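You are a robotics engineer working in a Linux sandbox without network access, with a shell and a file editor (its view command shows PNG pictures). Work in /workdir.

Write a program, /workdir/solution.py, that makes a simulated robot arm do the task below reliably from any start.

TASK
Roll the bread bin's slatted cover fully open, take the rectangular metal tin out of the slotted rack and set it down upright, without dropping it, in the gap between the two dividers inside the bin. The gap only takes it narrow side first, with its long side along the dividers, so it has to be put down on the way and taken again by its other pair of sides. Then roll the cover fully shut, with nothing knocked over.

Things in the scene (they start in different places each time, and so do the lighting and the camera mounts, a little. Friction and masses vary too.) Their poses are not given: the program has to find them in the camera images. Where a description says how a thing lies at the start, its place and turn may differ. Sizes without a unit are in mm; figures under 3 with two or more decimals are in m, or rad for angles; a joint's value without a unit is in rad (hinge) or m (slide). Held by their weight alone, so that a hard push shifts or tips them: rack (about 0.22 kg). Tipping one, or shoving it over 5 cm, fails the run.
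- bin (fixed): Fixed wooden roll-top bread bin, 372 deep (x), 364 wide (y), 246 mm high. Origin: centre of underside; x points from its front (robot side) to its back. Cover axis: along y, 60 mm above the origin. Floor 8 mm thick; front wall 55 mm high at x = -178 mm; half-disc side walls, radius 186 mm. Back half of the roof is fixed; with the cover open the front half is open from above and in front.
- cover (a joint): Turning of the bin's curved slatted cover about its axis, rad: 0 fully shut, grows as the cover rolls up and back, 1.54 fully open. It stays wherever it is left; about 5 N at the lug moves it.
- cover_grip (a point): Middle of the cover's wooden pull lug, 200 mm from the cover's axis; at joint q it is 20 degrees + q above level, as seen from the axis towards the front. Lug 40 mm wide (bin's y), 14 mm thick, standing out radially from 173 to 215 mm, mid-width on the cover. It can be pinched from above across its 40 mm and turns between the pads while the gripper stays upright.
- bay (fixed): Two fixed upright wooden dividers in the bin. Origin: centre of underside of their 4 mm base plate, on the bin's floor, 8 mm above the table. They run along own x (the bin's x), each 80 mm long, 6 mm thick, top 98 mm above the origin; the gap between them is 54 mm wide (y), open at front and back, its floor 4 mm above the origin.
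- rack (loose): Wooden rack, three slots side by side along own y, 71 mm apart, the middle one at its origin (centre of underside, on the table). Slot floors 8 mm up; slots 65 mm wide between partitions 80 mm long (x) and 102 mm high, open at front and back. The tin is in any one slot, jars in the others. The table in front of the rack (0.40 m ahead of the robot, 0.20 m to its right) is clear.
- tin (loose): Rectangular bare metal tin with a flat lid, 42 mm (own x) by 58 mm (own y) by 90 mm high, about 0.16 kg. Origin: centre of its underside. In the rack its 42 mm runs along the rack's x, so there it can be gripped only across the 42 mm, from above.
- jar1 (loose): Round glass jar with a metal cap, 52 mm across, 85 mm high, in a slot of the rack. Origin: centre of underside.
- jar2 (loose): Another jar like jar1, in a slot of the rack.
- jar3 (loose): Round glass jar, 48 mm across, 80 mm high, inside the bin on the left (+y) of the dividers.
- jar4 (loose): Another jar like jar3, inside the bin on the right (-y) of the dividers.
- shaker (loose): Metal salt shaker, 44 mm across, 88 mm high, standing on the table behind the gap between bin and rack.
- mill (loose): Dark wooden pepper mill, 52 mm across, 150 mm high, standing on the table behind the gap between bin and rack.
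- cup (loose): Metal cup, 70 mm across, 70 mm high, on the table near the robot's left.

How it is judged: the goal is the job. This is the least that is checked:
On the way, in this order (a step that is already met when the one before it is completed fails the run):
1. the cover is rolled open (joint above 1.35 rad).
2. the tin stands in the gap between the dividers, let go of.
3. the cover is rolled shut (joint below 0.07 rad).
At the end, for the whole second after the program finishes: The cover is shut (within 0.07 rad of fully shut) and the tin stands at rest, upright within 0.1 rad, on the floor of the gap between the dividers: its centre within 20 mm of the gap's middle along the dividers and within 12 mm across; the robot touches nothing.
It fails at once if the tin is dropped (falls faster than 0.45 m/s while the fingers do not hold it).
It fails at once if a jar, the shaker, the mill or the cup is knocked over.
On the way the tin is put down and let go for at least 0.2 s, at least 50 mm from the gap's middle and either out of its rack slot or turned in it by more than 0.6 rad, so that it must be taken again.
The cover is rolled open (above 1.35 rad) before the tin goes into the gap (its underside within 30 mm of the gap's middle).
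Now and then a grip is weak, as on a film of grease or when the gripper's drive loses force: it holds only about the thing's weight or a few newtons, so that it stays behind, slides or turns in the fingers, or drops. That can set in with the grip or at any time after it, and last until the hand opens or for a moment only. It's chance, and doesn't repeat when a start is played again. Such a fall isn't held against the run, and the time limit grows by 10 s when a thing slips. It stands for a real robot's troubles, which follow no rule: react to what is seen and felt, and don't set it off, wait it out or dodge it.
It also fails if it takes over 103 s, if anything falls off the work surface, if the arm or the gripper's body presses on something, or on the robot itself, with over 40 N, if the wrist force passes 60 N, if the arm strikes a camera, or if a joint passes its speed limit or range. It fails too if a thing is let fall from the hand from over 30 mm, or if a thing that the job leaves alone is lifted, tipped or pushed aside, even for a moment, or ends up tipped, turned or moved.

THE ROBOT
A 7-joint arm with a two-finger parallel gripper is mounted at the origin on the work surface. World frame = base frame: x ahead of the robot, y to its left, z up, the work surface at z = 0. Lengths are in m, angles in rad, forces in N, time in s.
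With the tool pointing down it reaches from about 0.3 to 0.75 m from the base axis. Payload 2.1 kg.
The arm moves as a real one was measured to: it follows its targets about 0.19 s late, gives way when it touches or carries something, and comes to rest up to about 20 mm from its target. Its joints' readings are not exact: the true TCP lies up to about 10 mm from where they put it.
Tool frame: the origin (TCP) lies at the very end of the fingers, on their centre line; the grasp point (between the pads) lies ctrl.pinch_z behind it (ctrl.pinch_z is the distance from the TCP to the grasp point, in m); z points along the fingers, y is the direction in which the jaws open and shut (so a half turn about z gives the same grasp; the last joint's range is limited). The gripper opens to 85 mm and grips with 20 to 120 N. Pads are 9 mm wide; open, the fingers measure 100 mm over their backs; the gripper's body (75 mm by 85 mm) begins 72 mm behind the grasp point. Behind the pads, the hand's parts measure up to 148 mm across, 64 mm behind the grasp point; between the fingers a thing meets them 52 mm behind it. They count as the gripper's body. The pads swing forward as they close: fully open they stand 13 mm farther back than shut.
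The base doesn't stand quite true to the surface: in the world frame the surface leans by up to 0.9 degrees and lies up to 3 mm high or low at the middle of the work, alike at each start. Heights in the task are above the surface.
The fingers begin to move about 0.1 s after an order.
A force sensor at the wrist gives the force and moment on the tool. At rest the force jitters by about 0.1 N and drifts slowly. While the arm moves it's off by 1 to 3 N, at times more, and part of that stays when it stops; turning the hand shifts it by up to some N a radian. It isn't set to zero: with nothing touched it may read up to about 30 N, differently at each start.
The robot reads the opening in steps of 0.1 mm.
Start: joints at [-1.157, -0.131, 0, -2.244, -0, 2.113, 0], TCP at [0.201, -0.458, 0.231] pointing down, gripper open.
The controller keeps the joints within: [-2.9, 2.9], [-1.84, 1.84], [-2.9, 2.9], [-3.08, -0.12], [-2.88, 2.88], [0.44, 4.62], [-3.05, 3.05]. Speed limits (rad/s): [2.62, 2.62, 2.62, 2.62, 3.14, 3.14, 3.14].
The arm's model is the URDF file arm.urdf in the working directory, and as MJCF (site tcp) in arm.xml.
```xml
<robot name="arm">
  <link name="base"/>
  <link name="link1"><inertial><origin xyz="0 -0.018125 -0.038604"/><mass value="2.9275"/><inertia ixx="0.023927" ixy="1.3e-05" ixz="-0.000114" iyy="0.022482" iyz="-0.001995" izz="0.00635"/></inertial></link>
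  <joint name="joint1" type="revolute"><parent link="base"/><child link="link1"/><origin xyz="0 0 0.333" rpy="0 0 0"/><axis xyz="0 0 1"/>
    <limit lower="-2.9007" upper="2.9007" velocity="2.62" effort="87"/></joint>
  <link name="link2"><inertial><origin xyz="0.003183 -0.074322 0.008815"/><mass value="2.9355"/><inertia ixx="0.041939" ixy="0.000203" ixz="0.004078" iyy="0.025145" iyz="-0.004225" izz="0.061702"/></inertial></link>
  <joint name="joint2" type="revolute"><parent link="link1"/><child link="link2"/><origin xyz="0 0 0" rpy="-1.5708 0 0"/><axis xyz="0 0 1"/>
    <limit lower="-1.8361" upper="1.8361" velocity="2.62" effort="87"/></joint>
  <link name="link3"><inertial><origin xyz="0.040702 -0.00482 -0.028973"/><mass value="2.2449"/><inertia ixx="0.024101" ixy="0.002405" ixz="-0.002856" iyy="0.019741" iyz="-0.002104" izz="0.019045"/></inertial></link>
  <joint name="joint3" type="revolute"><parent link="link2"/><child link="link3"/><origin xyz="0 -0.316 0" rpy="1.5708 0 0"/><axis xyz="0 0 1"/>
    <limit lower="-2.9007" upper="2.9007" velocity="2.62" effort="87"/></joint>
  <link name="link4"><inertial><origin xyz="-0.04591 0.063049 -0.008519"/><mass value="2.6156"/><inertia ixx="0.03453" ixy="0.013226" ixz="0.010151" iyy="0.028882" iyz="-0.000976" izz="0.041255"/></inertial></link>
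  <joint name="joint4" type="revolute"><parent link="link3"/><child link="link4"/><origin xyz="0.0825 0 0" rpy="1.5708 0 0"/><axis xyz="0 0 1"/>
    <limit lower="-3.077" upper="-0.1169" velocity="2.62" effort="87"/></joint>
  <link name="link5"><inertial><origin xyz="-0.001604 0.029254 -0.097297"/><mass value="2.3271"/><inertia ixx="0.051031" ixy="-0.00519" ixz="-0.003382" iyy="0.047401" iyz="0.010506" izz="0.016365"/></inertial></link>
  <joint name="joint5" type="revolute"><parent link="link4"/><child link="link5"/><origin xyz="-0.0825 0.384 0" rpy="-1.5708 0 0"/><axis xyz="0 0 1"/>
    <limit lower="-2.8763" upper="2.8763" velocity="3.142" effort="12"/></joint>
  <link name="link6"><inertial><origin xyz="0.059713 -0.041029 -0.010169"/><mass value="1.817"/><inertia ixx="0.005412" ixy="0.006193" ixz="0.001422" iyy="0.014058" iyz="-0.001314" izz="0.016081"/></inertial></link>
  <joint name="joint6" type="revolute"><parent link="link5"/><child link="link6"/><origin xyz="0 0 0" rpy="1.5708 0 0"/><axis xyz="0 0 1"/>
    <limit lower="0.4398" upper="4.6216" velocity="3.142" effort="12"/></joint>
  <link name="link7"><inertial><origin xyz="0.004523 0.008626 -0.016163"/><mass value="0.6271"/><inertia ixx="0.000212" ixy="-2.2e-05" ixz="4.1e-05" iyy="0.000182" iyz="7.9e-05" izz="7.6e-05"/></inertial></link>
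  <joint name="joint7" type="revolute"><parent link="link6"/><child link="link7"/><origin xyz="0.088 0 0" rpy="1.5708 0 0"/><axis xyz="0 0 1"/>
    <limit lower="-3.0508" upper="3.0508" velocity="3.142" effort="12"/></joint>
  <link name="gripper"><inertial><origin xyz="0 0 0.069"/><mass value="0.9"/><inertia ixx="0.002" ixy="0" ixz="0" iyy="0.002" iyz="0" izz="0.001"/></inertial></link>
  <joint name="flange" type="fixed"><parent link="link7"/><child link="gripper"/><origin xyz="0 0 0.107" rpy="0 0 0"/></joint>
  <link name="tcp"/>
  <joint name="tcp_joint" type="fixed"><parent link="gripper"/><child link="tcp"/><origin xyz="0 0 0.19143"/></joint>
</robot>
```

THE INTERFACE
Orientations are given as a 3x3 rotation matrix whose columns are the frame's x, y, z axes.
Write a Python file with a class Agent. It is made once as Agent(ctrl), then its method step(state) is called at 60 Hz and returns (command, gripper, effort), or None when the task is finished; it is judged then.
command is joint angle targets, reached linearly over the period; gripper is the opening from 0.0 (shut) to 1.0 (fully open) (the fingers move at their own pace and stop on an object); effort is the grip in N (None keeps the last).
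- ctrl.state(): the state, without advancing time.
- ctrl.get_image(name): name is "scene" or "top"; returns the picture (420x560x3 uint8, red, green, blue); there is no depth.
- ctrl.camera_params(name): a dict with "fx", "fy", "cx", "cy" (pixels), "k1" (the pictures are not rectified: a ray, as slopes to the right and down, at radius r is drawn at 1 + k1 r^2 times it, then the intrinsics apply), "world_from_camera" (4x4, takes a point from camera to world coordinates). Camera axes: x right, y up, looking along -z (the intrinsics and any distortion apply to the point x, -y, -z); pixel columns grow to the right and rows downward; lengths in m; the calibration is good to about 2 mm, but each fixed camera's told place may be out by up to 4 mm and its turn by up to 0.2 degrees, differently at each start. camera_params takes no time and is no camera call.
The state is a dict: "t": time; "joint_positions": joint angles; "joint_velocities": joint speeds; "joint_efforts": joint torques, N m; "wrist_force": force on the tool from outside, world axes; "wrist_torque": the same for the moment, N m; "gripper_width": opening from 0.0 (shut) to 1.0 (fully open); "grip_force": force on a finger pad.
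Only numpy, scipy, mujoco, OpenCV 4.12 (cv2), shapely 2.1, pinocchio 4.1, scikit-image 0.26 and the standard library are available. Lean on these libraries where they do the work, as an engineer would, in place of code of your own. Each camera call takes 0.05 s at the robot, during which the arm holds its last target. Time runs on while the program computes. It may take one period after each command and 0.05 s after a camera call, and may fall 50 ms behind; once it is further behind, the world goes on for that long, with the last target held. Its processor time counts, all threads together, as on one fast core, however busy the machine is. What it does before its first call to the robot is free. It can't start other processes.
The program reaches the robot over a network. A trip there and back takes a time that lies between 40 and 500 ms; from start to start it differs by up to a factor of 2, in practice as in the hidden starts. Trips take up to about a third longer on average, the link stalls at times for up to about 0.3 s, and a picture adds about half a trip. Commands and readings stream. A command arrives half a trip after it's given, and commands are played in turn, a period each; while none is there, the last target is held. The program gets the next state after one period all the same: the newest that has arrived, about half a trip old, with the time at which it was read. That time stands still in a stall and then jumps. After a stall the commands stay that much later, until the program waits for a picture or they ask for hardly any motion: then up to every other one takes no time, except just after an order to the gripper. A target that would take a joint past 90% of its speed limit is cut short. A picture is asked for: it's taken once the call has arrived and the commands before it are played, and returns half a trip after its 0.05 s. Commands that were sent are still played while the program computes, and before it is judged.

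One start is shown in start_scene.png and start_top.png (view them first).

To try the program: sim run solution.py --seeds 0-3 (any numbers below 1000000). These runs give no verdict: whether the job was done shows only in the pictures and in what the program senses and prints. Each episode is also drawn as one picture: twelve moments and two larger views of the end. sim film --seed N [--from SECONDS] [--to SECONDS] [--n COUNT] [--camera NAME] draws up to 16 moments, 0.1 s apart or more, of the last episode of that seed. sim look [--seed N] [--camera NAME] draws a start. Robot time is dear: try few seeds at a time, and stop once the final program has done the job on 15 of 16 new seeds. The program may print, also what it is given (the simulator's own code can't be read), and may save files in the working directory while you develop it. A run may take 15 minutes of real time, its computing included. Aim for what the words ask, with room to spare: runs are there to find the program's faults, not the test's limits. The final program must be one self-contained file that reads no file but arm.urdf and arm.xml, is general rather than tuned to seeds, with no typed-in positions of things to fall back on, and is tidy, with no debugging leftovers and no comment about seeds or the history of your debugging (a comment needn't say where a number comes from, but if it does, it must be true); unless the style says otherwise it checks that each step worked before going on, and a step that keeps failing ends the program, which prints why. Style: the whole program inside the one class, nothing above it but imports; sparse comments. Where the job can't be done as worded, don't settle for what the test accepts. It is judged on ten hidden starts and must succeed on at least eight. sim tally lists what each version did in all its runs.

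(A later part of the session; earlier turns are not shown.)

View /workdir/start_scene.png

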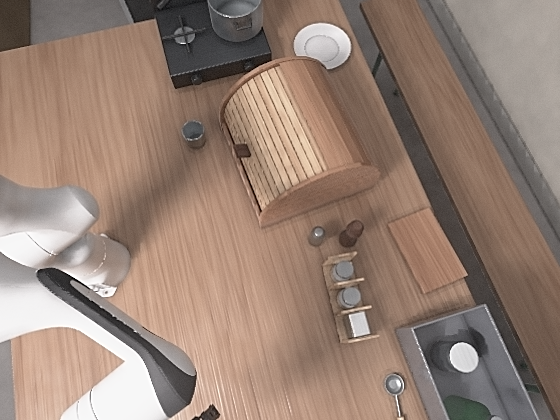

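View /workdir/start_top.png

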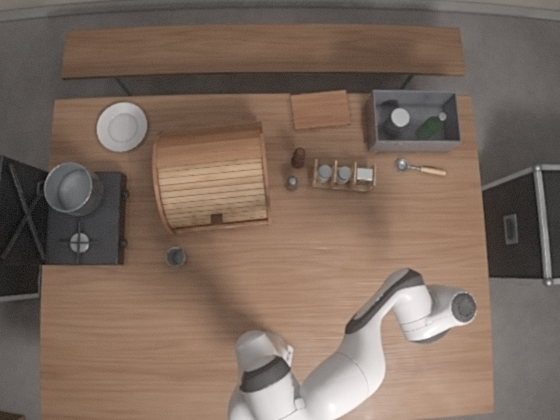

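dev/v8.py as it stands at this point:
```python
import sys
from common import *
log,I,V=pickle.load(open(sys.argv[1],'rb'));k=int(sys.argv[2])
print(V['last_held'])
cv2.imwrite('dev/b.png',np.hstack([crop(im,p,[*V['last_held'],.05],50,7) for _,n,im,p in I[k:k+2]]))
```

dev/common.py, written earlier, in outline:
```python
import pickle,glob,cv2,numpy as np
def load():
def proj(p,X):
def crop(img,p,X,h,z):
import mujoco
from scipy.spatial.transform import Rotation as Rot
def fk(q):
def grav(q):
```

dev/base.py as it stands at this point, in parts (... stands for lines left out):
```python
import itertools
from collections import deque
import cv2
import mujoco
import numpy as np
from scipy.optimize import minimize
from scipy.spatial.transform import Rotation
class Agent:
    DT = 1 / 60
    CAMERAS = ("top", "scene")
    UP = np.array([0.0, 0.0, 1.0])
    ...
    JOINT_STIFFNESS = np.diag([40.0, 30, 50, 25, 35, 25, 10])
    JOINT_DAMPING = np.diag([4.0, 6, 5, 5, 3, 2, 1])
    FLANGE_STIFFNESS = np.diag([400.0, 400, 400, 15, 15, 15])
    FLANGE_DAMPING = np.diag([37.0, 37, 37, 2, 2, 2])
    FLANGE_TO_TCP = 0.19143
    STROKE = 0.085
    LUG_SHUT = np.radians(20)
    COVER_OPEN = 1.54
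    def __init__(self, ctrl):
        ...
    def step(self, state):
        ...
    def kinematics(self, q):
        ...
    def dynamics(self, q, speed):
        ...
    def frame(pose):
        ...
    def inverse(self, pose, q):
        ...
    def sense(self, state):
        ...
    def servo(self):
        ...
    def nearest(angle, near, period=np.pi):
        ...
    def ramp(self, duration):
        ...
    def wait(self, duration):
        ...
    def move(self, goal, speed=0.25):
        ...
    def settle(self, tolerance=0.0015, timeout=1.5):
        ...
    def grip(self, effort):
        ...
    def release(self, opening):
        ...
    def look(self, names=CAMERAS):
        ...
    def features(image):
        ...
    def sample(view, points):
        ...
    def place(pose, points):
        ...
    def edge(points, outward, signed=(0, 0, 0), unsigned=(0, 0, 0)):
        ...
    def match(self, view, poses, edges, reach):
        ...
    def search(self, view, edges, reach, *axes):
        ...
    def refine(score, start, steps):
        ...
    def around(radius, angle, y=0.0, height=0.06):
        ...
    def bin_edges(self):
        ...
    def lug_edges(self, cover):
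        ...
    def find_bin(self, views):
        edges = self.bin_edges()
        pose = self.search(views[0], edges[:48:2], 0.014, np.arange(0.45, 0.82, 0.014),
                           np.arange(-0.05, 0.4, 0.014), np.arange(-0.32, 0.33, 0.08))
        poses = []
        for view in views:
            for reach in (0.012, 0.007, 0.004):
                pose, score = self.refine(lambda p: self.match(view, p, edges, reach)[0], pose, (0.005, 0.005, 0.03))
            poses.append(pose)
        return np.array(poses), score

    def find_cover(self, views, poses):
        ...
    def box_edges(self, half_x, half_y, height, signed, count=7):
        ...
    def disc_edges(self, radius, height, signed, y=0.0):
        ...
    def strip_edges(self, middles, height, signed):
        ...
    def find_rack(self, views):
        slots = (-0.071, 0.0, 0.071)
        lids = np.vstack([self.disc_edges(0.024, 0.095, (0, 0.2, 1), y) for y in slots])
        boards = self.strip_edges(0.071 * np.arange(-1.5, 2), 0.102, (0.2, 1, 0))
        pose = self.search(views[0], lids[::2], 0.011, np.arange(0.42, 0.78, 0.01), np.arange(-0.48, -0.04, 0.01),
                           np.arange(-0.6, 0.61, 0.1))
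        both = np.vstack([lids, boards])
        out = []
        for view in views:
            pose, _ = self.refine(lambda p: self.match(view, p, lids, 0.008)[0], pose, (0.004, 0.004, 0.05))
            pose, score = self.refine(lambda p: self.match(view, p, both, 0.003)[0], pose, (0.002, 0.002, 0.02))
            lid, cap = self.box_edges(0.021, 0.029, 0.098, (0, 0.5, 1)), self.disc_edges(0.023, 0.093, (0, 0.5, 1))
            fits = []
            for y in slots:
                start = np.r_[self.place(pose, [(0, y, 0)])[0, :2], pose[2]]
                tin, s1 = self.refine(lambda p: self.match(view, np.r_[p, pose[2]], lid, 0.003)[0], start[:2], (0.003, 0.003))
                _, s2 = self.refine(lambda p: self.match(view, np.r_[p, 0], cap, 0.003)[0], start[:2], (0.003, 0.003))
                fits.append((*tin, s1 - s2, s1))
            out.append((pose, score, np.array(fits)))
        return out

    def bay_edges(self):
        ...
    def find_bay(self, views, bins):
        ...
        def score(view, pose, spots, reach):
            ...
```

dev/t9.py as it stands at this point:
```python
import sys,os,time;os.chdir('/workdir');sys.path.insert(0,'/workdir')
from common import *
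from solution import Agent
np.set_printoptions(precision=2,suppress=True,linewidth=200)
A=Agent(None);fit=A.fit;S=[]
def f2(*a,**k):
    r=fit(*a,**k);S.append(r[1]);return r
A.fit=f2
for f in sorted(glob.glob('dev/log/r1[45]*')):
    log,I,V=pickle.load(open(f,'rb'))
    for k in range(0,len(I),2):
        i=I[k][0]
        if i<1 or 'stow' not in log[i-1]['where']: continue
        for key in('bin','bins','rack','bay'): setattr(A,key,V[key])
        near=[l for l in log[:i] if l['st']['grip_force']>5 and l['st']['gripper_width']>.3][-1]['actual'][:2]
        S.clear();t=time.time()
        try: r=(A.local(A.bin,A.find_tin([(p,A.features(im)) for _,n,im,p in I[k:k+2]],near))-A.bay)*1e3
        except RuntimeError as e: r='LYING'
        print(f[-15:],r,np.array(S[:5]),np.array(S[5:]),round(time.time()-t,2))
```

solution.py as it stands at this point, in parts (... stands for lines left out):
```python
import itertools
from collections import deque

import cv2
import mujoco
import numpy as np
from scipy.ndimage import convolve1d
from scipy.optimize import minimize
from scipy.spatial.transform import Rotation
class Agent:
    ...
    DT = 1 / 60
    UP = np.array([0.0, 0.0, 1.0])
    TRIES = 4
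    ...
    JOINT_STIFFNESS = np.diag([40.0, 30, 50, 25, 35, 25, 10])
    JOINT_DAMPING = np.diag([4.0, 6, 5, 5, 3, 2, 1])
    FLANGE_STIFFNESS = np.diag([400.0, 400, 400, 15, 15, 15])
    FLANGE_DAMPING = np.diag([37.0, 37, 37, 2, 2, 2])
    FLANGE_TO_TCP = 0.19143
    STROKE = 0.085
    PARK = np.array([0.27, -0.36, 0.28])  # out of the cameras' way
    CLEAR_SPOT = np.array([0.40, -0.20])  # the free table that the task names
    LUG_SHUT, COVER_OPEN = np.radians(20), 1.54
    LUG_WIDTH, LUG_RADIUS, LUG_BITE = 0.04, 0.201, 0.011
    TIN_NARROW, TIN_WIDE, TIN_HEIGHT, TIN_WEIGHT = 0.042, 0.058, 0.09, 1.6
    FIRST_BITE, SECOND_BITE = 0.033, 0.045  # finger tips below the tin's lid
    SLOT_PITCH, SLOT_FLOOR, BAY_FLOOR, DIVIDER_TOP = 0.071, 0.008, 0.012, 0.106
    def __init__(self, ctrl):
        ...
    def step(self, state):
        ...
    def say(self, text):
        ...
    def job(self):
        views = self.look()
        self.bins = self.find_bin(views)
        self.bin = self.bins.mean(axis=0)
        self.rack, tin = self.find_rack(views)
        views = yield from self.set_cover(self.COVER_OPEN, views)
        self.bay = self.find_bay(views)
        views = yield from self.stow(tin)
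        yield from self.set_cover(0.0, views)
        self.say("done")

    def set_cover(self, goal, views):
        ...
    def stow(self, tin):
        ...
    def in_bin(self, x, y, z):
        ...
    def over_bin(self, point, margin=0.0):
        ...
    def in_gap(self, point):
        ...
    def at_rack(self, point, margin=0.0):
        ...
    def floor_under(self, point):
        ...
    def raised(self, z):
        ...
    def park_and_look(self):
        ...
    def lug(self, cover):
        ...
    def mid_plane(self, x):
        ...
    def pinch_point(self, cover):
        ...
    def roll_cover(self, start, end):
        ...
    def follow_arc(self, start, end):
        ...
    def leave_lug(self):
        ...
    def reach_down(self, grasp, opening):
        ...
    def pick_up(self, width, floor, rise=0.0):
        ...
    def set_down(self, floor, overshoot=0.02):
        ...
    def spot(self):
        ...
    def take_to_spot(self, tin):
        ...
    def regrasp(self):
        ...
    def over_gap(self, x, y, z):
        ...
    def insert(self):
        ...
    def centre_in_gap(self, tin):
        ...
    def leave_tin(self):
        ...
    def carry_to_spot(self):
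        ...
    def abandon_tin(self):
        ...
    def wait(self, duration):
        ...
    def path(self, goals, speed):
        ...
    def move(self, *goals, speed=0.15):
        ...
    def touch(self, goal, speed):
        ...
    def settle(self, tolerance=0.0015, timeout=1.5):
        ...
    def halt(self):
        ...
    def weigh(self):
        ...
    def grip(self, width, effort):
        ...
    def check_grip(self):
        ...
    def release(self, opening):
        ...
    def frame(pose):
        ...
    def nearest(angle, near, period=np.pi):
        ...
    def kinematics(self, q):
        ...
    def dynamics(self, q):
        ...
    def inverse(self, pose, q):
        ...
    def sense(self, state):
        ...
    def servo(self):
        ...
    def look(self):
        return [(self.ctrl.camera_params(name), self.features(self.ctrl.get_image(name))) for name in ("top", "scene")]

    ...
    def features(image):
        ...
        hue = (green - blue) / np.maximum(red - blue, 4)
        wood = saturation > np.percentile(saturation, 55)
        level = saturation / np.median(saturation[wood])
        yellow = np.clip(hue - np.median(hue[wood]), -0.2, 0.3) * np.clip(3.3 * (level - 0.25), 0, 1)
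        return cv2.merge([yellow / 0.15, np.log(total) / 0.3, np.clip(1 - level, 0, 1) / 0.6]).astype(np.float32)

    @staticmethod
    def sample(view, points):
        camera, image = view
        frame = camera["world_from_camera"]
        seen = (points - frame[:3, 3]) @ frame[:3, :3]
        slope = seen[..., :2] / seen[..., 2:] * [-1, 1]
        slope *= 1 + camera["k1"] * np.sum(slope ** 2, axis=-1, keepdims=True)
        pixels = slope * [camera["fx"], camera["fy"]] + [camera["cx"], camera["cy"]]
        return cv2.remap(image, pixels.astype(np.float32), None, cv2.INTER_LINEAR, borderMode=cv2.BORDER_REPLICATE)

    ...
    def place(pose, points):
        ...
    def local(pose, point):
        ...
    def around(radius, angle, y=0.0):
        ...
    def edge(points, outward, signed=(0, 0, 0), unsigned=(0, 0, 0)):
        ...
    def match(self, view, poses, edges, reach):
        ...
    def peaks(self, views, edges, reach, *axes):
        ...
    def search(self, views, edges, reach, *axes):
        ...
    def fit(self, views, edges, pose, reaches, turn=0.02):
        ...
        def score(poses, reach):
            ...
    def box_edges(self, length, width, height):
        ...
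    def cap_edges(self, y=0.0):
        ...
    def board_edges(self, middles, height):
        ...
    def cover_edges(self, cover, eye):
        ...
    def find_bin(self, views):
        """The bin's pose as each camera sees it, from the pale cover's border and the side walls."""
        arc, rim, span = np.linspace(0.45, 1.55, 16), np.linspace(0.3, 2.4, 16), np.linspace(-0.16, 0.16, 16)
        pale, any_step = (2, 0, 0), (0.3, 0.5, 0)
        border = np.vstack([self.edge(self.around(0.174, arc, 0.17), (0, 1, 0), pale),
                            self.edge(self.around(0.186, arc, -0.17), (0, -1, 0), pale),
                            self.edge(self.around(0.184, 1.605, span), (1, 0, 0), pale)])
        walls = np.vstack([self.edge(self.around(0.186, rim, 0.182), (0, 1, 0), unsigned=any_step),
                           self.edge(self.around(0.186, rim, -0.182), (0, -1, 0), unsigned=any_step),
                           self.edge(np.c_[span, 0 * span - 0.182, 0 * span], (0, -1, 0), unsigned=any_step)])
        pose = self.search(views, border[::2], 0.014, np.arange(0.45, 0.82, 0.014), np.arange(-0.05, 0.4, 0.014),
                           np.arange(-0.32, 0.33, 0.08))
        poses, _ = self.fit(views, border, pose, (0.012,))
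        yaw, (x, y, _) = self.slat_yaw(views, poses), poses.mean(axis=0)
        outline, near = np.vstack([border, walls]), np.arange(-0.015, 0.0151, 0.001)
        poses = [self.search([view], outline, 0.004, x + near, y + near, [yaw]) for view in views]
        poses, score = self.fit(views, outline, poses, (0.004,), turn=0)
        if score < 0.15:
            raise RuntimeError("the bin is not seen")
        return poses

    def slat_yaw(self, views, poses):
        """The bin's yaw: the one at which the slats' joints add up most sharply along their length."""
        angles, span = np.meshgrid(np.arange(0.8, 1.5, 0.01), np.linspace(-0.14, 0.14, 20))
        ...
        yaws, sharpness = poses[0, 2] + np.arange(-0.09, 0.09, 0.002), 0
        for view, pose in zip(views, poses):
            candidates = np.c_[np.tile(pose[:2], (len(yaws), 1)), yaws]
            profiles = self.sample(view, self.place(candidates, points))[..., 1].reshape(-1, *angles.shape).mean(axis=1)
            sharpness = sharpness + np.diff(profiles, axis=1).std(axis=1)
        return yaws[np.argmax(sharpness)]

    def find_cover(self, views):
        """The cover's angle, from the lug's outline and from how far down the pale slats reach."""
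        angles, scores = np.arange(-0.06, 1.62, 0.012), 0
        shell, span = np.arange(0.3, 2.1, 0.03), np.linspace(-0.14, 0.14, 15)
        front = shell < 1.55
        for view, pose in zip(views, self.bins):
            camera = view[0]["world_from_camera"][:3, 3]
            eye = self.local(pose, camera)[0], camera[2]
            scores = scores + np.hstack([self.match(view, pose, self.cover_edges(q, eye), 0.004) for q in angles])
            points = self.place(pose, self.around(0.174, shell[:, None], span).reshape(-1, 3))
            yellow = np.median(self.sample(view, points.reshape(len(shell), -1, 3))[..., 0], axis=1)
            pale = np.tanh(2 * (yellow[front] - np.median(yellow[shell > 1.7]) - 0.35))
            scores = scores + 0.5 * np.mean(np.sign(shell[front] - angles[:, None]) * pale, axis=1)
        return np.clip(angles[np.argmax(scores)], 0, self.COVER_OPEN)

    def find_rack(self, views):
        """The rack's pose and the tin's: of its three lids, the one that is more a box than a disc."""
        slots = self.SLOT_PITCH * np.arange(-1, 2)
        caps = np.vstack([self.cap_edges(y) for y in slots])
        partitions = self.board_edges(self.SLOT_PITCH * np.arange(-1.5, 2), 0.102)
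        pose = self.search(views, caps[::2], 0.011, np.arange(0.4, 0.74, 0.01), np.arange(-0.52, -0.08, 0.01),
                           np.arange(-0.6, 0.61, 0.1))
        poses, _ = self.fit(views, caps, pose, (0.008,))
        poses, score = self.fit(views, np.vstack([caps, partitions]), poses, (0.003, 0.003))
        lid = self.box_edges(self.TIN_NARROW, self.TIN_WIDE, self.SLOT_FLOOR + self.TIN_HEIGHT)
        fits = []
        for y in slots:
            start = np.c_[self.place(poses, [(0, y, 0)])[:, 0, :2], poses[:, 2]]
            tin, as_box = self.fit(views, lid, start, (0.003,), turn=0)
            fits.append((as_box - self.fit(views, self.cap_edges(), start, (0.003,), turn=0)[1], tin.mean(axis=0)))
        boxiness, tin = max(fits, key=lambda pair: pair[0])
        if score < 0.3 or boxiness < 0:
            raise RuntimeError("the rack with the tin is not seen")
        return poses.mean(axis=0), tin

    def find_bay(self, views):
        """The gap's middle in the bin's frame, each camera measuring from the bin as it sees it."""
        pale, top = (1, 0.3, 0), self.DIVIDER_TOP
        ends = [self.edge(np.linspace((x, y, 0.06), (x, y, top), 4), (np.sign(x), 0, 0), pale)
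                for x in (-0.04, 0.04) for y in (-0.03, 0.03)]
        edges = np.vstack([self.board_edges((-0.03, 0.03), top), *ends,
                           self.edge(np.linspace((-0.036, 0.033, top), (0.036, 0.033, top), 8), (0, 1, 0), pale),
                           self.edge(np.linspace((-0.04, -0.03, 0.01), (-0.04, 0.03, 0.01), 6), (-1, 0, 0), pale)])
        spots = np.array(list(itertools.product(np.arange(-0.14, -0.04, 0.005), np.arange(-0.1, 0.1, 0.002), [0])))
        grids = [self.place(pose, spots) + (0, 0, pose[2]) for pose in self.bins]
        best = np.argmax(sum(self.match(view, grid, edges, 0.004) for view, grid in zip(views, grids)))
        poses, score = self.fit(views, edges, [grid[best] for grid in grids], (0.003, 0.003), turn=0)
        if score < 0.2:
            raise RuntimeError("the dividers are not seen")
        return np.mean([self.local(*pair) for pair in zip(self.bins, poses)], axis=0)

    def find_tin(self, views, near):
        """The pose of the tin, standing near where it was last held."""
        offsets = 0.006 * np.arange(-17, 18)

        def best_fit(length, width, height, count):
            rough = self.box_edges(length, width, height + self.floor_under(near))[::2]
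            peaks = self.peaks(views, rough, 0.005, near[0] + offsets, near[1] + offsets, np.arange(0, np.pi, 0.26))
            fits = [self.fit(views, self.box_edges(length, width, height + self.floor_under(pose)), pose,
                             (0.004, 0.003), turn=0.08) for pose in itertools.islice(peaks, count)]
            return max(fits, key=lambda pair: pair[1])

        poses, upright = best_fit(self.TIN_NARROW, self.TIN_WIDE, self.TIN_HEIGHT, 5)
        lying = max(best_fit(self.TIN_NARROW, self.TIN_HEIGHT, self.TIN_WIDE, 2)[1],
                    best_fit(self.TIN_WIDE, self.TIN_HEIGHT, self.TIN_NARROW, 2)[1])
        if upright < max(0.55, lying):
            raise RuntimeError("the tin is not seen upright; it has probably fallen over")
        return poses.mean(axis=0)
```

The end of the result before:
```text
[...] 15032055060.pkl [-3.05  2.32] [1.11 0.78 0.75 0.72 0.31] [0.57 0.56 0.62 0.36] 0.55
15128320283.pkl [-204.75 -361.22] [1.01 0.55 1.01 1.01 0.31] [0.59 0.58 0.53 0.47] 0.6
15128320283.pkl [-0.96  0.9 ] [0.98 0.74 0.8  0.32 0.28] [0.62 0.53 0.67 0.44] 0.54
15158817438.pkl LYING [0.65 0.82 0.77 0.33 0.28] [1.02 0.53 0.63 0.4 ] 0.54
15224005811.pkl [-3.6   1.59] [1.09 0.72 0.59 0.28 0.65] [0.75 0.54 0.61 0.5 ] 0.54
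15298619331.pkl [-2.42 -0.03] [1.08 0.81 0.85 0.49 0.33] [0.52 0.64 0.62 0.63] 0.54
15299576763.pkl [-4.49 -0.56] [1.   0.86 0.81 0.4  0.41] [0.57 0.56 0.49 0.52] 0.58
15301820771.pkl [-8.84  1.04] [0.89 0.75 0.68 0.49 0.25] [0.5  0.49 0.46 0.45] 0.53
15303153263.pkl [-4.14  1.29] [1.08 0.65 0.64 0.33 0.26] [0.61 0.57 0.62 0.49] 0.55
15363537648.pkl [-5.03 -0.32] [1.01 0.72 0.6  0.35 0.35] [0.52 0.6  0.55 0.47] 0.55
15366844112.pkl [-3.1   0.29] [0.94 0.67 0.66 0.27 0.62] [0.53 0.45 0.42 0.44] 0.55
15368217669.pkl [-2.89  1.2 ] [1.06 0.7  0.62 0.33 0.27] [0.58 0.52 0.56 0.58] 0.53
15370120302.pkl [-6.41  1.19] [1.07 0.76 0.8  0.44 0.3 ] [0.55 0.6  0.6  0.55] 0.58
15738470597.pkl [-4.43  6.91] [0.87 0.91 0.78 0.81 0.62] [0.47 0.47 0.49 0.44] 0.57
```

```bash
cd /workdir; python3 dev/v8.py dev/log/r15738470597.pkl 4; python3 -c "
import pickle;V=pickle.load(open('dev/log/r15738470597.pkl','rb'))[2];print(V['bins'],V['bay'])"; cat > dev/v9.py <<'E'
import sys,os;os.chdir('/workdir');sys.path.insert(0,'/workdir')
from common import *
from solution import Agent as A
log,I,V=pickle.load(open(sys.argv[1],'rb'));X=A.place(V['bin'],[(*V['bay'],.1)])[0]
r=[]
for _,n,im,p in I[4:6]:
    F=A.features(im); r.append(np.hstack([crop(im,p,X,40,6),crop(np.dstack([(F[...,2]*150).astype(np.uint8)]*3),p,X,40,6)]))
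cv2.imwrite('dev/b.png',np.vstack(r))
E
python3 dev/v9.py dev/log/r15738470597.pkl
```

View /workdir/dev/b.png

```text
[0.46322214 0.1890905 ]
[[ 0.65218848  0.1789703  -0.02870827]
 [ 0.65633891  0.18918486 -0.02870827]] [-0.09059186  0.02345481]
```

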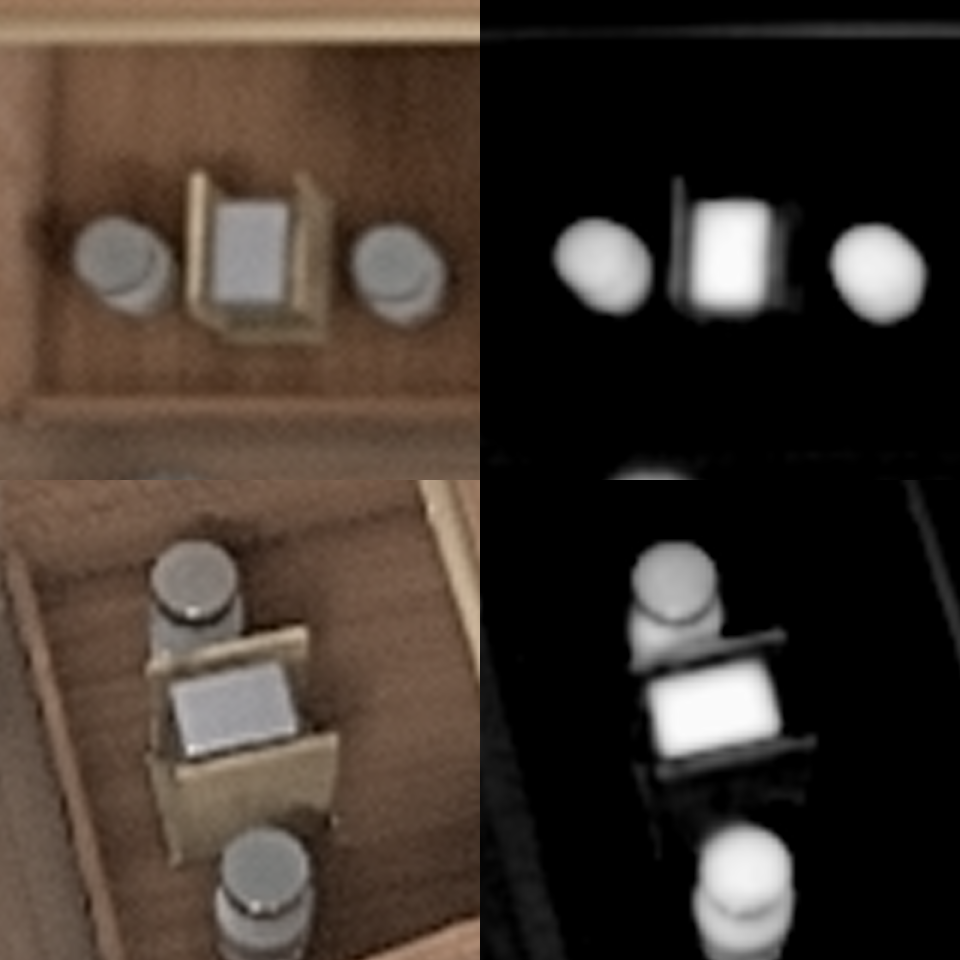

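```bash
cd /workdir; python3 - <<'E'
s=open('solution.py').read()
def rep(a,b):
    global s
    assert s.count(a)==1,(a,s.count(a)); s=s.replace(a,b)
rep('''        views = self.look()
        self.bins = self.find_bin(views)
        self.bin = self.bins.mean(axis=0)
''','''        self.cameras = {name: copy.deepcopy(self.ctrl.camera_params(name)) for name in ("top", "scene")}
        views = self.look()
        self.bin = self.find_bin(views)
''')
rep("import itertools\n","import copy\nimport itertools\n")
rep('''        self.bay = self.find_bay(views)
''','''        self.bay = self.find_bay(views)
        self.clutter = self.find_clutter(views, tin)
''')
rep('''[(self.ctrl.camera_params(name), self.features(self.ctrl.get_image(name))) for name in ("top", "scene")]''','''[(camera, self.features(self.ctrl.get_image(name))) for name, camera in self.cameras.items()]''')
rep('''    def sample(view, points):
        camera, image = view
''','''    def project(camera, points):
''')
rep('''        pixels = slope * [camera["fx"], camera["fy"]] + [camera["cx"], camera["cy"]]
        return cv2.remap(image, pixels.astype(np.float32), None, cv2.INTER_LINEAR, borderMode=cv2.BORDER_REPLICATE)
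''','''        return (slope * [camera["fx"], camera["fy"]] + [camera["cx"], camera["cy"]]).astype(np.float32)

    def sample(self, view, points):
        camera, image = view
        return cv2.remap(image, self.project(camera, points), None, cv2.INTER_LINEAR, borderMode=cv2.BORDER_REPLICATE)
''')
rep('''"""The bin's pose as each camera sees it, from the pale cover's border and the side walls."""''','''"""The bin's pose, from the pale cover's border and the side walls. Shifts the cameras to agree on it."""''')
rep('''            raise RuntimeError("the bin is not seen")
        return poses
''','''            raise RuntimeError("the bin is not seen")
        pose = poses.mean(axis=0)
        for (camera, _), own in zip(views, poses):
            camera["world_from_camera"][:2, 3] += (pose - own)[:2]
        return pose
''')
i=s.index("    def find_cover");j=s.index("    def find_rack")
b=s[i:j].replace("for view, pose in zip(views, self.bins):","for view in views:").replace("pose, ","self.bin, ")
s=s[:i]+b+s[j:]
rep('''"""The gap's middle in the bin's frame, each camera measuring from the bin as it sees it."""''','''"""The gap's middle in the bin's frame."""''')
i=s.index("        grids = [self.place(pose, spots)");j=s.index("        if score < 0.2:")
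s=s[:i]+'''        grid = self.place(self.bin, spots) + (0, 0, self.bin[2])
        best = np.argmax(sum(self.match(view, grid, edges, 0.004) for view in views))
        poses, score = self.fit(views, edges, grid[best], (0.003, 0.003), turn=0)
'''+s[j:]
rep('''        return np.mean([self.local(*pair) for pair in zip(self.bins, poses)], axis=0)
''','''        return self.local(self.bin, poses.mean(axis=0))

    def find_clutter(self, views, tin):
        """Per camera, the greyness of everything but the tin, so that no jar is later taken for it."""
        corners = self.place(tin, list(itertools.product((-0.03, 0.03), (-0.036, 0.036), (0.0, 0.1))))
        clutter = [image[..., 2].copy() for _, image in views]
        for (camera, _), grey in zip(views, clutter):
            cv2.fillConvexPoly(grey, cv2.convexHull(np.rint(self.project(camera, corners)).astype(np.int32)), 0)
        return clutter
''')
rep('''        offsets = 0.006 * np.arange(-17, 18)
''','''        views = [(camera, cv2.merge([image[..., 0], image[..., 1], np.maximum(image[..., 2] - grey, 0)]))
                 for (camera, image), grey in zip(views, self.clutter)]
        offsets = 0.007 * np.arange(-20, 21)
''')
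rep("self.TIN_HEIGHT, 5)","self.TIN_HEIGHT, 3)")
rep("[::2]\n            peaks = self.peaks(views, rough, 0.005,","[::2]\n            peaks = self.peaks(views, rough, 0.006,")
rep("max(0.55, lying)","max(0.6, lying)")
open('solution.py','w').write(s)
E
grep -n "self.bins" solution.py; cat > dev/t9.py <<'E'
import sys,os,time,copy;os.chdir('/workdir');sys.path.insert(0,'/workdir')
from common import *
from solution import Agent
np.set_printoptions(precision=2,suppress=True,linewidth=200)
A=Agent(None);fit=A.fit;S=[]
def f2(*a,**k):
    r=fit(*a,**k);S.append(r[1]);return r
A.fit=f2
for f in sorted(glob.glob('dev/log/r1[45]*')):
    log,I,V=pickle.load(open(f,'rb'))
    if 'bay' not in V: continue
    C=[copy.deepcopy(x[3]) for x in I[:2]];W=lambda k:[(c,A.features(x[2])) for c,x in zip(C,I[k:k+2])]
    A.bin=A.find_bin(W(0));sb=S[-1];A.rack,tin=A.find_rack(W(0));A.bay=A.find_bay(W(2));A.clutter=A.find_clutter(W(2),tin)
    print(f[-15:],'bin %.2f'%sb,'dbay',(A.bay-V['bay'])*1e3,'drack',(A.rack-V['rack'])*1e3,'cover',np.array([A.find_cover(W(k)) for k in (0,2,len(I)-2)]),end=' ')
    S.clear();r=A.find_tin(W(2),tin[:2]);print('in slot',(r-tin)[:2]*1e3,np.array(S))
    for k in range(0,len(I),2):
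        i=I[k][0]
        if i<1 or 'stow' not in log[i-1]['where']: continue
        near=[l for l in log[:i] if l['st']['grip_force']>5 and l['st']['gripper_width']>.3][-1]['actual'][:2]
        S.clear();t=time.time()
        try: r=(A.local(A.bin,A.find_tin(W(k),near))-A.bay)*1e3
        except RuntimeError as e: r='LYING'
        print('      ',r,np.array(S[:3]),np.array(S[3:]),round(time.time()-t,2))
E
python3 dev/t9.py
```

```text
14488726422.pkl bin 0.55 dbay [-2.37 -0.39] drack [-0.3   0.11  0.86] cover [0.24 1.54 0.  ] in slot [-0.16  0.09] [0.92 0.3  0.49 0.58 0.38 0.52 0.5 ]
       [-3.15  2.35] [1.11 0.3  1.11] [0.44 0.64 0.51 0.47] 0.53
14499202469.pkl bin 0.57 dbay [-2.22 -0.37] drack [-0.07  0.02  2.33] cover [0.17 1.54 0.02] in slot [0.17 0.06] [0.92 0.33 0.28 0.68 0.43 0.59 0.47]
       [-5.14  1.7 ] [1.11 0.33 0.3 ] [0.67 0.47 0.55 0.41] 0.51
14510043429.pkl bin 0.42 dbay [-2.31 -0.32] drack [-0.01  0.01 -0.1 ] cover [0.06 1.54 0.01] in slot [-0.29  0.04] [0.99 0.98 0.29 0.58 0.56 0.57 0.42]
       [-7.22  1.53] [1.08 1.08 0.27] [0.66 0.51 0.48 0.47] 0.54
14529261581.pkl bin 0.38 dbay [-2.02 -0.6 ] drack [-0.13 -0.04  1.09] cover [0.04 1.54 0.01] in slot [-0.16  0.19] [0.86 0.71 0.24 0.58 0.54 0.41 0.36]
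       [-5.43  1.86] [0.97 0.97 0.25] [0.48 0.54 0.48 0.37] 0.52
14561954704.pkl bin 0.39 dbay [-0.99 -0.15] drack [ 0.04  0.05 -1.31] cover [0.17 1.54 0.01] in slot [0.2  0.09] [0.93 0.33 0.72 0.57 0.36 0.51 0.27]
       [-1.73  2.03] [1.04 0.46 0.3 ] [0.75 0.56 0.6  0.48] 0.55
14577158796.pkl bin 0.48 dbay [-2.25 -0.09] drack [0.27 0.18 1.67] cover [0.02 1.54 0.  ] in slot [-0.2  -0.07] [0.91 0.37 0.38 0.66 0.56 0.48 0.39]
       [-6.    2.41] [1.08 0.73 0.3 ] [0.65 0.5  0.54 0.32] 0.58
14599233593.pkl bin 0.52 dbay [-3.28 -0.79] drack [-0.07  0.04  1.31] cover [0.17 1.54 0.  ] in slot [-0.17  0.01] [1.01 0.81 0.34 0.6  0.3  0.54 0.39]
       [-3.22  2.23] [1.08 0.25 0.24] [0.74 0.39 0.59 0.41] 0.51
14802614355.pkl bin 0.35 dbay [-0. -0.] drack [-0.07 -0.12  4.15] cover [0.23 1.54 0.01] in slot [0.02 0.02] [1.   0.28 0.83 0.68 0.37 0.47 0.44]
       [-1.75  1.65] [1.07 0.35 0.43] [0.57 0.5  0.57 0.5 ] 0.53
14805109547.pkl bin 0.42 dbay [0. 0.] drack [-0.01  0.01 -0.1 ] cover [0.06 1.54 0.01] in slot [-0.4   0.01] [0.99 0.99 0.29 0.58 0.57 0.57 0.5 ]
       [-7.58 -0.01] [1.05 0.31 1.05] [0.65 0.61 0.48 0.44] 0.58
14805109901.pkl bin 0.48 dbay [0. 0.] drack [0.27 0.18 1.67] cover [0.02 1.54 0.  ] in slot [-0.28 -0.05] [0.91 0.38 0.38 0.66 0.56 0.48 0.45]
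       [-6.38  2.12] [1.09 1.09 0.29] [0.66 0.51 0.53 0.32] 0.56
14806185170.pkl bin 0.38 dbay [ 0. -0.] drack [-0.13 -0.04  1.09] cover [0.04 1.54 0.01] in slot [-0.13  0.31] [0.86 0.39 0.24 0.58 0.54 0.41 0.35]
       [-5.88  1.33] [0.95 0.95 0.27] [0.62 0.29 0.49 0.35] 0.58
14913046479.pkl bin 0.57 dbay [ 0. -0.] drack [-0.07  0.02  2.33] cover [0.17 1.54 1.54] in slot [ 0.11 -0.08] [0.92 0.33 0.28 0.68 0.42 0.58 0.47]
       LYING [0.79 0.41 0.39] [0.85 0.42 0.59 0.42] 0.53
15032055060.pkl bin 0.55 dbay [-0.  0.] drack [-0.3   0.11  0.86] cover [0.24 1.54 0.  ] in slot [-0.21 -0.08] [0.92 0.3  0.51 0.6  0.38 0.51 0.49]
       [-19.7   3. ] [1.14 0.36 0.68] [0.7  0.7  0.52 0.57] 0.59
       [-3.15  2.56] [1.12 1.12 0.3 ] [0.41 0.66 0.52 0.48] 0.52
15128320283.pkl bin 0.39 dbay [0. 0.] drack [ 0.04  0.05 -1.31] cover [0.17 1.54 0.01] in slot [0.27 0.04] [0.93 0.32 0.9  0.57 0.36 0.51 0.27]
       [-204.69 -361.2 ] [1.   0.39 0.28] [0.6  0.58 0.53 0.46] 0.55
       [-0.89 -0.05] [1.02 0.42 0.3 ] [0.57 0.54 0.59 0.31] 0.58
15158817438.pkl bin 0.71 dbay [0. 0.] drack [-0.02  0.03 -1.62] cover [0.17 1.54 1.54] in slot [ 0.28 -0.7 ] [0.84 0.24 0.25 0.6  0.37 0.49 0.55]
       LYING [0.82 0.76 0.46] [1.03 0.4  0.65 0.42] 0.55
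15224005811.pkl bin 0.52 dbay [0. 0.] drack [-0.07  0.04  1.31] cover [0.17 1.54 0.  ] in slot [-0.08 -0.11] [1.01 0.82 0.55 0.6  0.31 0.54 0.4 ]
       [-3.76  1.48] [1.1  0.43 0.26] [0.75 0.62 0.59 0.36] 0.59
15298619331.pkl bin 0.38 dbay [0. 0.] drack [ 0.25  0.05 -0.67] cover [0.22 1.54 0.01] in slot [0.3  0.15] [1.1  0.37 0.36 0.79 0.69 0.49 0.55]
       [-2.48 -0.53] [1.14 1.14 0.72] [0.67 0.69 0.54 0.56] 0.6
15299576763.pkl bin 0.44 dbay [-0.  0.] drack [ 0.11 -0.07 -0.67] cover [0.07 1.54 0.  ] in slot [ 0.02 -0.01] [1.01 0.29 1.01 0.59 0.59 0.49 0.45]
       [-4.74 -0.87] [1.08 0.33 0.3 ] [0.51 0.62 0.49 0.42] 0.55
15301820771.pkl bin 0.37 dbay [ 0. -0.] drack [ 0.09 -0.01 -2.07] cover [0.11 1.54 0.01] in slot [-0.36  0.75] [0.87 0.79 0.27 0.55 0.37 0.53 0.32]
       [-8.68  0.8 ] [0.91 0.45 0.32] [0.61 0.42 0.46 0.33] 0.57
15303153263.pkl bin 0.53 dbay [ 0. -0.] drack [0.02 0.02 0.48] cover [0.24 1.54 0.02] in slot [-0.1   0.12] [1.02 0.25 0.45 0.58 0.4  0.46 0.45]
       [-3.99  1.06] [1.11 1.11 1.11] [0.68 0.49 0.59 0.41] 0.64
15363537648.pkl bin 0.48 dbay [0. 0.] drack [-0.15 -0.02 -2.63] cover [0.1  1.54 0.01] in slot [0.04 0.03] [1.05 0.39 0.44 0.66 0.41 0.53 0.36]
       [-4.62 -0.8 ] [1.07 0.36 0.29] [0.65 0.62 0.5  0.53] 0.58
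15366844112.pkl bin 0.55 dbay [ 0. -0.] drack [ 0.08  0.04 -0.53] cover [0.02 1.54 0.02] in slot [0.11 0.07] [0.98 0.35 0.57 0.6  0.42 0.44 0.41]
       [-3.   -0.32] [0.99 0.28 0.55] [0.64 0.53 0.35 0.36] 0.55
15368217669.pkl bin 0.59 dbay [-0. -0.] drack [-0.18  0.07 -0.2 ] cover [0.22 1.54 0.01] in slot [0.   0.06] [1.01 0.28 0.27 0.61 0.59 0.46 0.58]
       [-3.08  1.21] [1.08 0.32 1.08] [0.72 0.59 0.55 0.41] 0.58
15370120302.pkl bin 0.47 dbay [0. 0.] drack [ 0.14 -0.01  0.58] cover [0.1  1.54 0.01] in slot [ 0.1 -0.1] [0.92 0.35 0.27 0.67 0.35 0.53 0.5 ]
       [-6.48  1.16] [1.09 0.37 0.29] [0.68 0.61 0.5  0.45] 0.57
15738470597.pkl bin 0.55 dbay [-0. -0.] drack [ 0.    0.03 -0.14] cover [0.24 1.54 0.01] in slot [0.27 0.14] [0.99 0.31 0.27 0.6  0.41 0.47 0.49]
       [-4.8   0.13] [1.07 0.3  0.33] [0.53 0.39 0.58 0.42] 0.54
```

```bash
cd /workdir; sim run solution.py --seeds 2000-2007 | grep -v 'printed:\|drawn'
```

```text
seed 2000: ran (70.13 s, 1.13 s of it while the program computed)
  peaks (forces smoothed over 0.04 s; joint_speed as a share of its limit): {'wrist_N': 14.06, 'joint_speed': 0.65}
     16.6 s  cover seen at 1.54 rad, end stop felt
     50.8 s  tin seen upright, -3 mm along and 1 mm across the gap
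     68.2 s  cover seen at 0.01 rad, end stop felt
     68.2 s  done
seed 2001: ran (69.59 s, 1.18 s of it while the program computed)
  peaks (forces smoothed over 0.04 s; joint_speed as a share of its limit): {'wrist_N': 14.21, 'joint_speed': 0.6}
     17.4 s  cover seen at 1.54 rad, end stop felt
     51.4 s  tin seen upright, -2 mm along and 3 mm across the gap
     67.7 s  cover seen at 0.00 rad, end stop felt
     67.7 s  done
seed 2002: ran (67.21 s, 1.14 s of it while the program computed)
  peaks (forces smoothed over 0.04 s; joint_speed as a share of its limit): {'wrist_N': 15.0, 'joint_speed': 0.68}
     17.0 s  cover seen at 1.54 rad, end stop felt
     48.2 s  tin seen upright, -5 mm along and 1 mm across the gap
     65.3 s  cover seen at 0.00 rad, end stop felt
     65.3 s  done
seed 2003: ran (70.01 s, 1.14 s of it while the program computed)
  peaks (forces smoothed over 0.04 s; joint_speed as a share of its limit): {'wrist_N': 15.61, 'joint_speed': 0.65}
     17.1 s  cover seen at 1.54 rad, end stop felt
     51.2 s  tin seen upright, -4 mm along and -0 mm across the gap
     68.0 s  cover seen at 0.01 rad, end stop felt
     68.0 s  done
seed 2004: ran (66.25 s, 1.12 s of it while the program computed)
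  peaks (forces smoothed over 0.04 s; joint_speed as a share of its limit): {'wrist_N': 13.0, 'joint_speed': 0.64}
     16.5 s  cover seen at 1.54 rad, end stop felt
     22.9 s  the grip sags to 27 N, squeezing harder
     48.5 s  tin seen upright, -2 mm along and 1 mm across the gap
     64.6 s  cover seen at 0.01 rad, end stop felt
     64.6 s  done
seed 2005: ran (76.39 s, 1.21 s of it while the program computed)
  peaks (forces smoothed over 0.04 s; joint_speed as a share of its limit): {'wrist_N': 13.58, 'joint_speed': 0.61}
     16.7 s  cover seen at 1.54 rad, end stop felt
     22.1 s  the grip sags to 49 N, squeezing harder
     22.8 s  weak hold on the tin (it weighs 1.6 N in the hand), gripping anew
     38.7 s  the grip sags to 30 N, squeezing harder
     39.4 s  weak hold on the tin (it weighs 1.8 N in the hand), gripping anew
     57.9 s  tin seen upright, -5 mm along and -0 mm across the gap
     74.4 s  cover seen at 0.01 rad, end stop felt
     74.4 s  done
seed 2006: ran (66.38 s, 1.13 s of it while the program computed)
  peaks (forces smoothed over 0.04 s; joint_speed as a share of its limit): {'wrist_N': 14.21, 'joint_speed': 0.67}
     16.1 s  cover seen at 1.54 rad, end stop felt
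     48.1 s  tin seen upright, -0 mm along and 1 mm across the gap
     64.6 s  cover seen at 0.00 rad, end stop felt
     64.6 s  done
seed 2007: ran (68.89 s, 1.2 s of it while the program computed)
  peaks (forces smoothed over 0.04 s; joint_speed as a share of its limit): {'wrist_N': 17.37, 'joint_speed': 0.67}
     17.0 s  cover seen at 1.54 rad, end stop felt
     50.2 s  tin seen upright, -4 mm along and -2 mm across the gap
     67.0 s  cover seen at 0.00 rad, end stop felt
     67.0 s  done
8 run
```

```bash
cd /workdir; sim run solution.py --seeds 2008-2015 | grep -v 'printed:\|drawn'; sim tally | tail -25; cat > dev/ends.py <<'E'
import cv2,glob,numpy as np
fs=sorted(glob.glob('/workdir/pics/film_*_20[01]?.png'),key=lambda f:f[-8:])
ims=[cv2.imread(f)[690:1090,720:1100] for f in fs]
cv2.imwrite('/workdir/dev/a.png',np.vstack([np.hstack(ims[i:i+4]) for i in range(0,16,4)]))
E
python3 dev/ends.py
```

View /workdir/dev/a.png

```text
seed 2008: ran (68.48 s, 1.21 s of it while the program computed)
  peaks (forces smoothed over 0.04 s; joint_speed as a share of its limit): {'wrist_N': 14.54, 'joint_speed': 0.69}
     16.8 s  cover seen at 1.54 rad, end stop felt
     49.7 s  tin seen upright, -5 mm along and 2 mm across the gap
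     66.8 s  cover seen at 0.02 rad, end stop felt
     66.8 s  done
seed 2009: ran (69.33 s, 1.2 s of it while the program computed)
  peaks (forces smoothed over 0.04 s; joint_speed as a share of its limit): {'wrist_N': 16.64, 'joint_speed': 0.69}
     17.6 s  cover seen at 1.54 rad, end stop felt
     50.4 s  tin seen upright, -7 mm along and -0 mm across the gap
     67.3 s  cover seen at 0.00 rad, end stop felt
     67.3 s  done
seed 2010: ran (71.38 s, 1.18 s of it while the program computed)
  peaks (forces smoothed over 0.04 s; joint_speed as a share of its limit): {'wrist_N': 15.22, 'joint_speed': 0.66}
     17.0 s  cover seen at 1.54 rad, end stop felt
     52.0 s  tin seen upright, -8 mm along and 0 mm across the gap
     69.6 s  cover seen at 0.01 rad, end stop felt
     69.6 s  done
seed 2011: ran (74.78 s, 1.6 s of it while the program computed)
  peaks (forces smoothed over 0.04 s; joint_speed as a share of its limit): {'wrist_N': 12.6, 'joint_speed': 0.66}
     16.5 s  cover seen at 1.54 rad, end stop felt
     20.4 s  moving the tin: the fingers met something on the way down
     23.8 s  tin seen upright, 22 mm along and -397 mm across the gap
     56.8 s  tin seen upright, -0 mm along and 1 mm across the gap
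     72.9 s  cover seen at 0.00 rad, end stop felt
     72.9 s  done
seed 2012: ran (68.8 s, 1.12 s of it while the program computed)
  peaks (forces smoothed over 0.04 s; joint_speed as a share of its limit): {'wrist_N': 13.63, 'joint_speed': 0.68}
     16.8 s  cover seen at 1.54 rad, end stop felt
     50.5 s  tin seen upright, -3 mm along and 3 mm across the gap
     67.0 s  cover seen at 0.01 rad, end stop felt
     67.0 s  done
seed 2013: ran (66.35 s, 1.09 s of it while the program computed)
  peaks (forces smoothed over 0.04 s; joint_speed as a share of its limit): {'wrist_N': 15.22, 'joint_speed': 0.65}
     16.5 s  cover seen at 1.54 rad, end stop felt
     48.7 s  tin seen upright, -2 mm along and -1 mm across the gap
     64.6 s  cover seen at 0.00 rad, end stop felt
     64.6 s  done
seed 2014: ran (67.89 s, 1.14 s of it while the program computed)
  peaks (forces smoothed over 0.04 s; joint_speed as a share of its limit): {'wrist_N': 14.78, 'joint_speed': 0.65}
     16.9 s  cover seen at 1.54 rad, end stop felt
     49.9 s  tin seen upright, -5 mm along and 1 mm across the gap
     66.0 s  cover seen at 0.00 rad, end stop felt
     66.0 s  done
seed 2015: ran (69.06 s, 1.16 s of it while the program computed)
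  peaks (forces smoothed over 0.04 s; joint_speed as a share of its limit): {'wrist_N': 13.5, 'joint_speed': 0.61}
     16.8 s  cover seen at 1.54 rad, end stop felt
     50.6 s  tin seen upright, -4 mm along and 1 mm across the gap
     67.3 s  cover seen at 0.02 rad, end stop felt
     67.3 s  done
8 run
versions 1-1: 4 runs
version 2, dev/cap.py: 12 runs, on seeds 4-15; peak wrist force 0 N, highest fall 0 mm, largest shift of a thing to be left alone 0 mm
version 3, dev/ident.py: 2 runs, on seeds 0-1; peak wrist force 3 N, highest fall 0 mm, largest shift of a thing to be left alone 0 mm
version 4, dev/e1.py: 2 runs, on seeds 1-2; peak wrist force 13 N, highest fall 0 mm, largest shift of a thing to be left alone 0 mm
version 5, dev/e.py: 2 runs, on seeds 1-2; peak wrist force 14 N, highest fall 0 mm, largest shift of a thing to be left alone 0 mm
version 6, dev/e.py: 8 runs, on seeds 3-10; peak wrist force 30 N, highest fall 0 mm, largest shift of a thing to be left alone 0 mm
version 7, dev/e.py: 4 runs, on seeds 4,6-7,9; peak wrist force 17 N, highest fall 0 mm, largest shift of a thing to be left alone 0 mm
version 8, dev/e.py: 2 runs, on seeds 3,5; peak wrist force 13 N, highest fall 78 mm, largest shift of a thing to be left alone 0 mm
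version 9, dev/e.py: 4 runs, on seeds 1,3,8,10; peak wrist force 15 N, highest fall 88 mm, largest shift of a thing to be left alone 2 mm
version 10, dev/e.py: 8 runs, on seeds 11-18; peak wrist force 18 N, highest fall 0 mm, largest shift of a thing to be left alone 0 mm
version 11, solution.py: 8 runs, on seeds 1000-1007; peak wrist force 16 N, highest fall 0 mm, largest shift of a thing to be left alone 0 mm
version 12, dev/e.py: 1 runs, on seeds 1004; peak wrist force 16 N, highest fall 0 mm, largest shift of a thing to be left alone 0 mm
version 13, solution.py as it stands: 16 runs, on seeds 2000-2015; peak wrist force 17 N, highest fall 0 mm, largest shift of a thing to be left alone 0 mm
```

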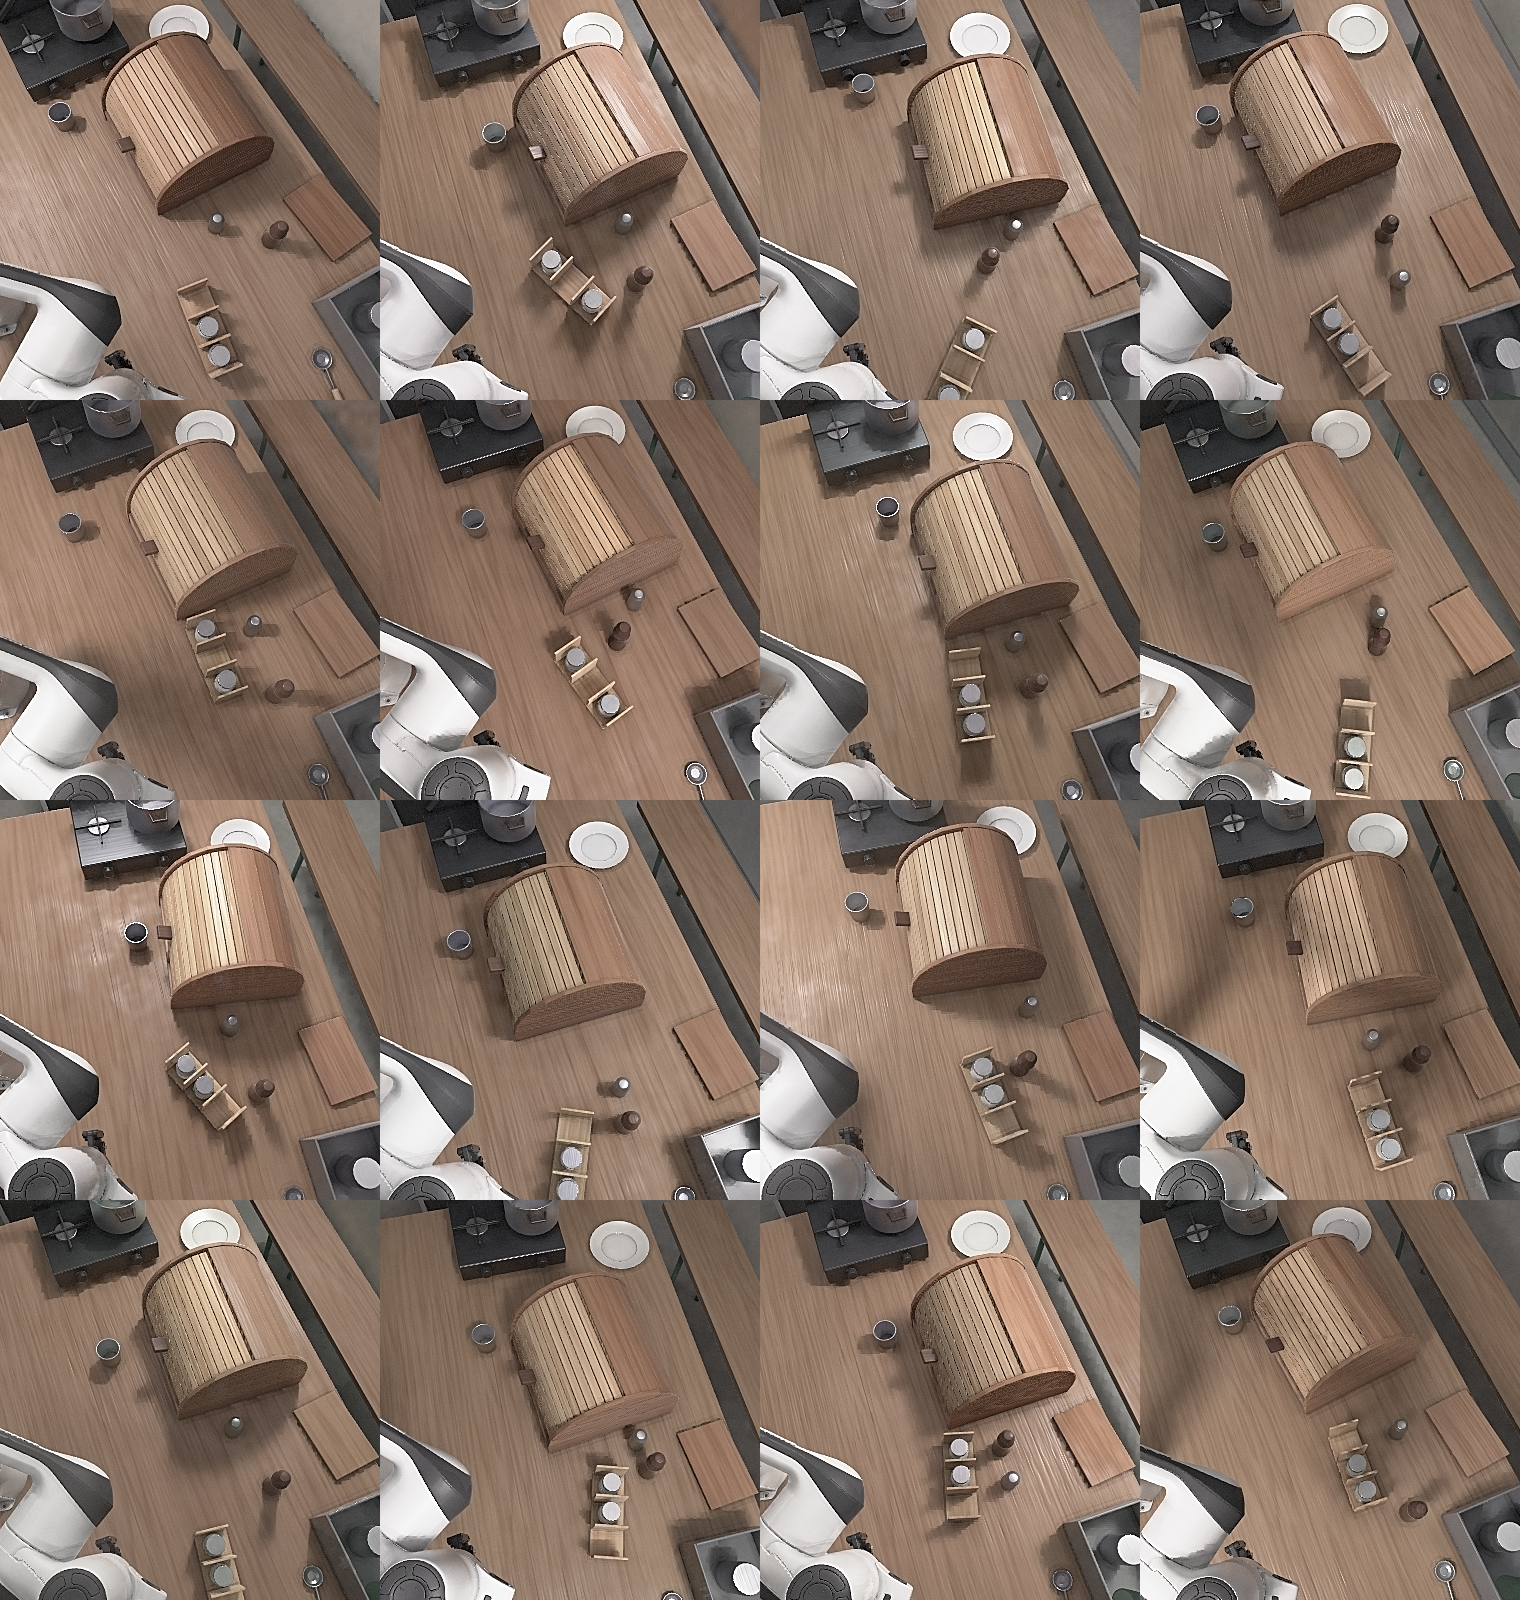

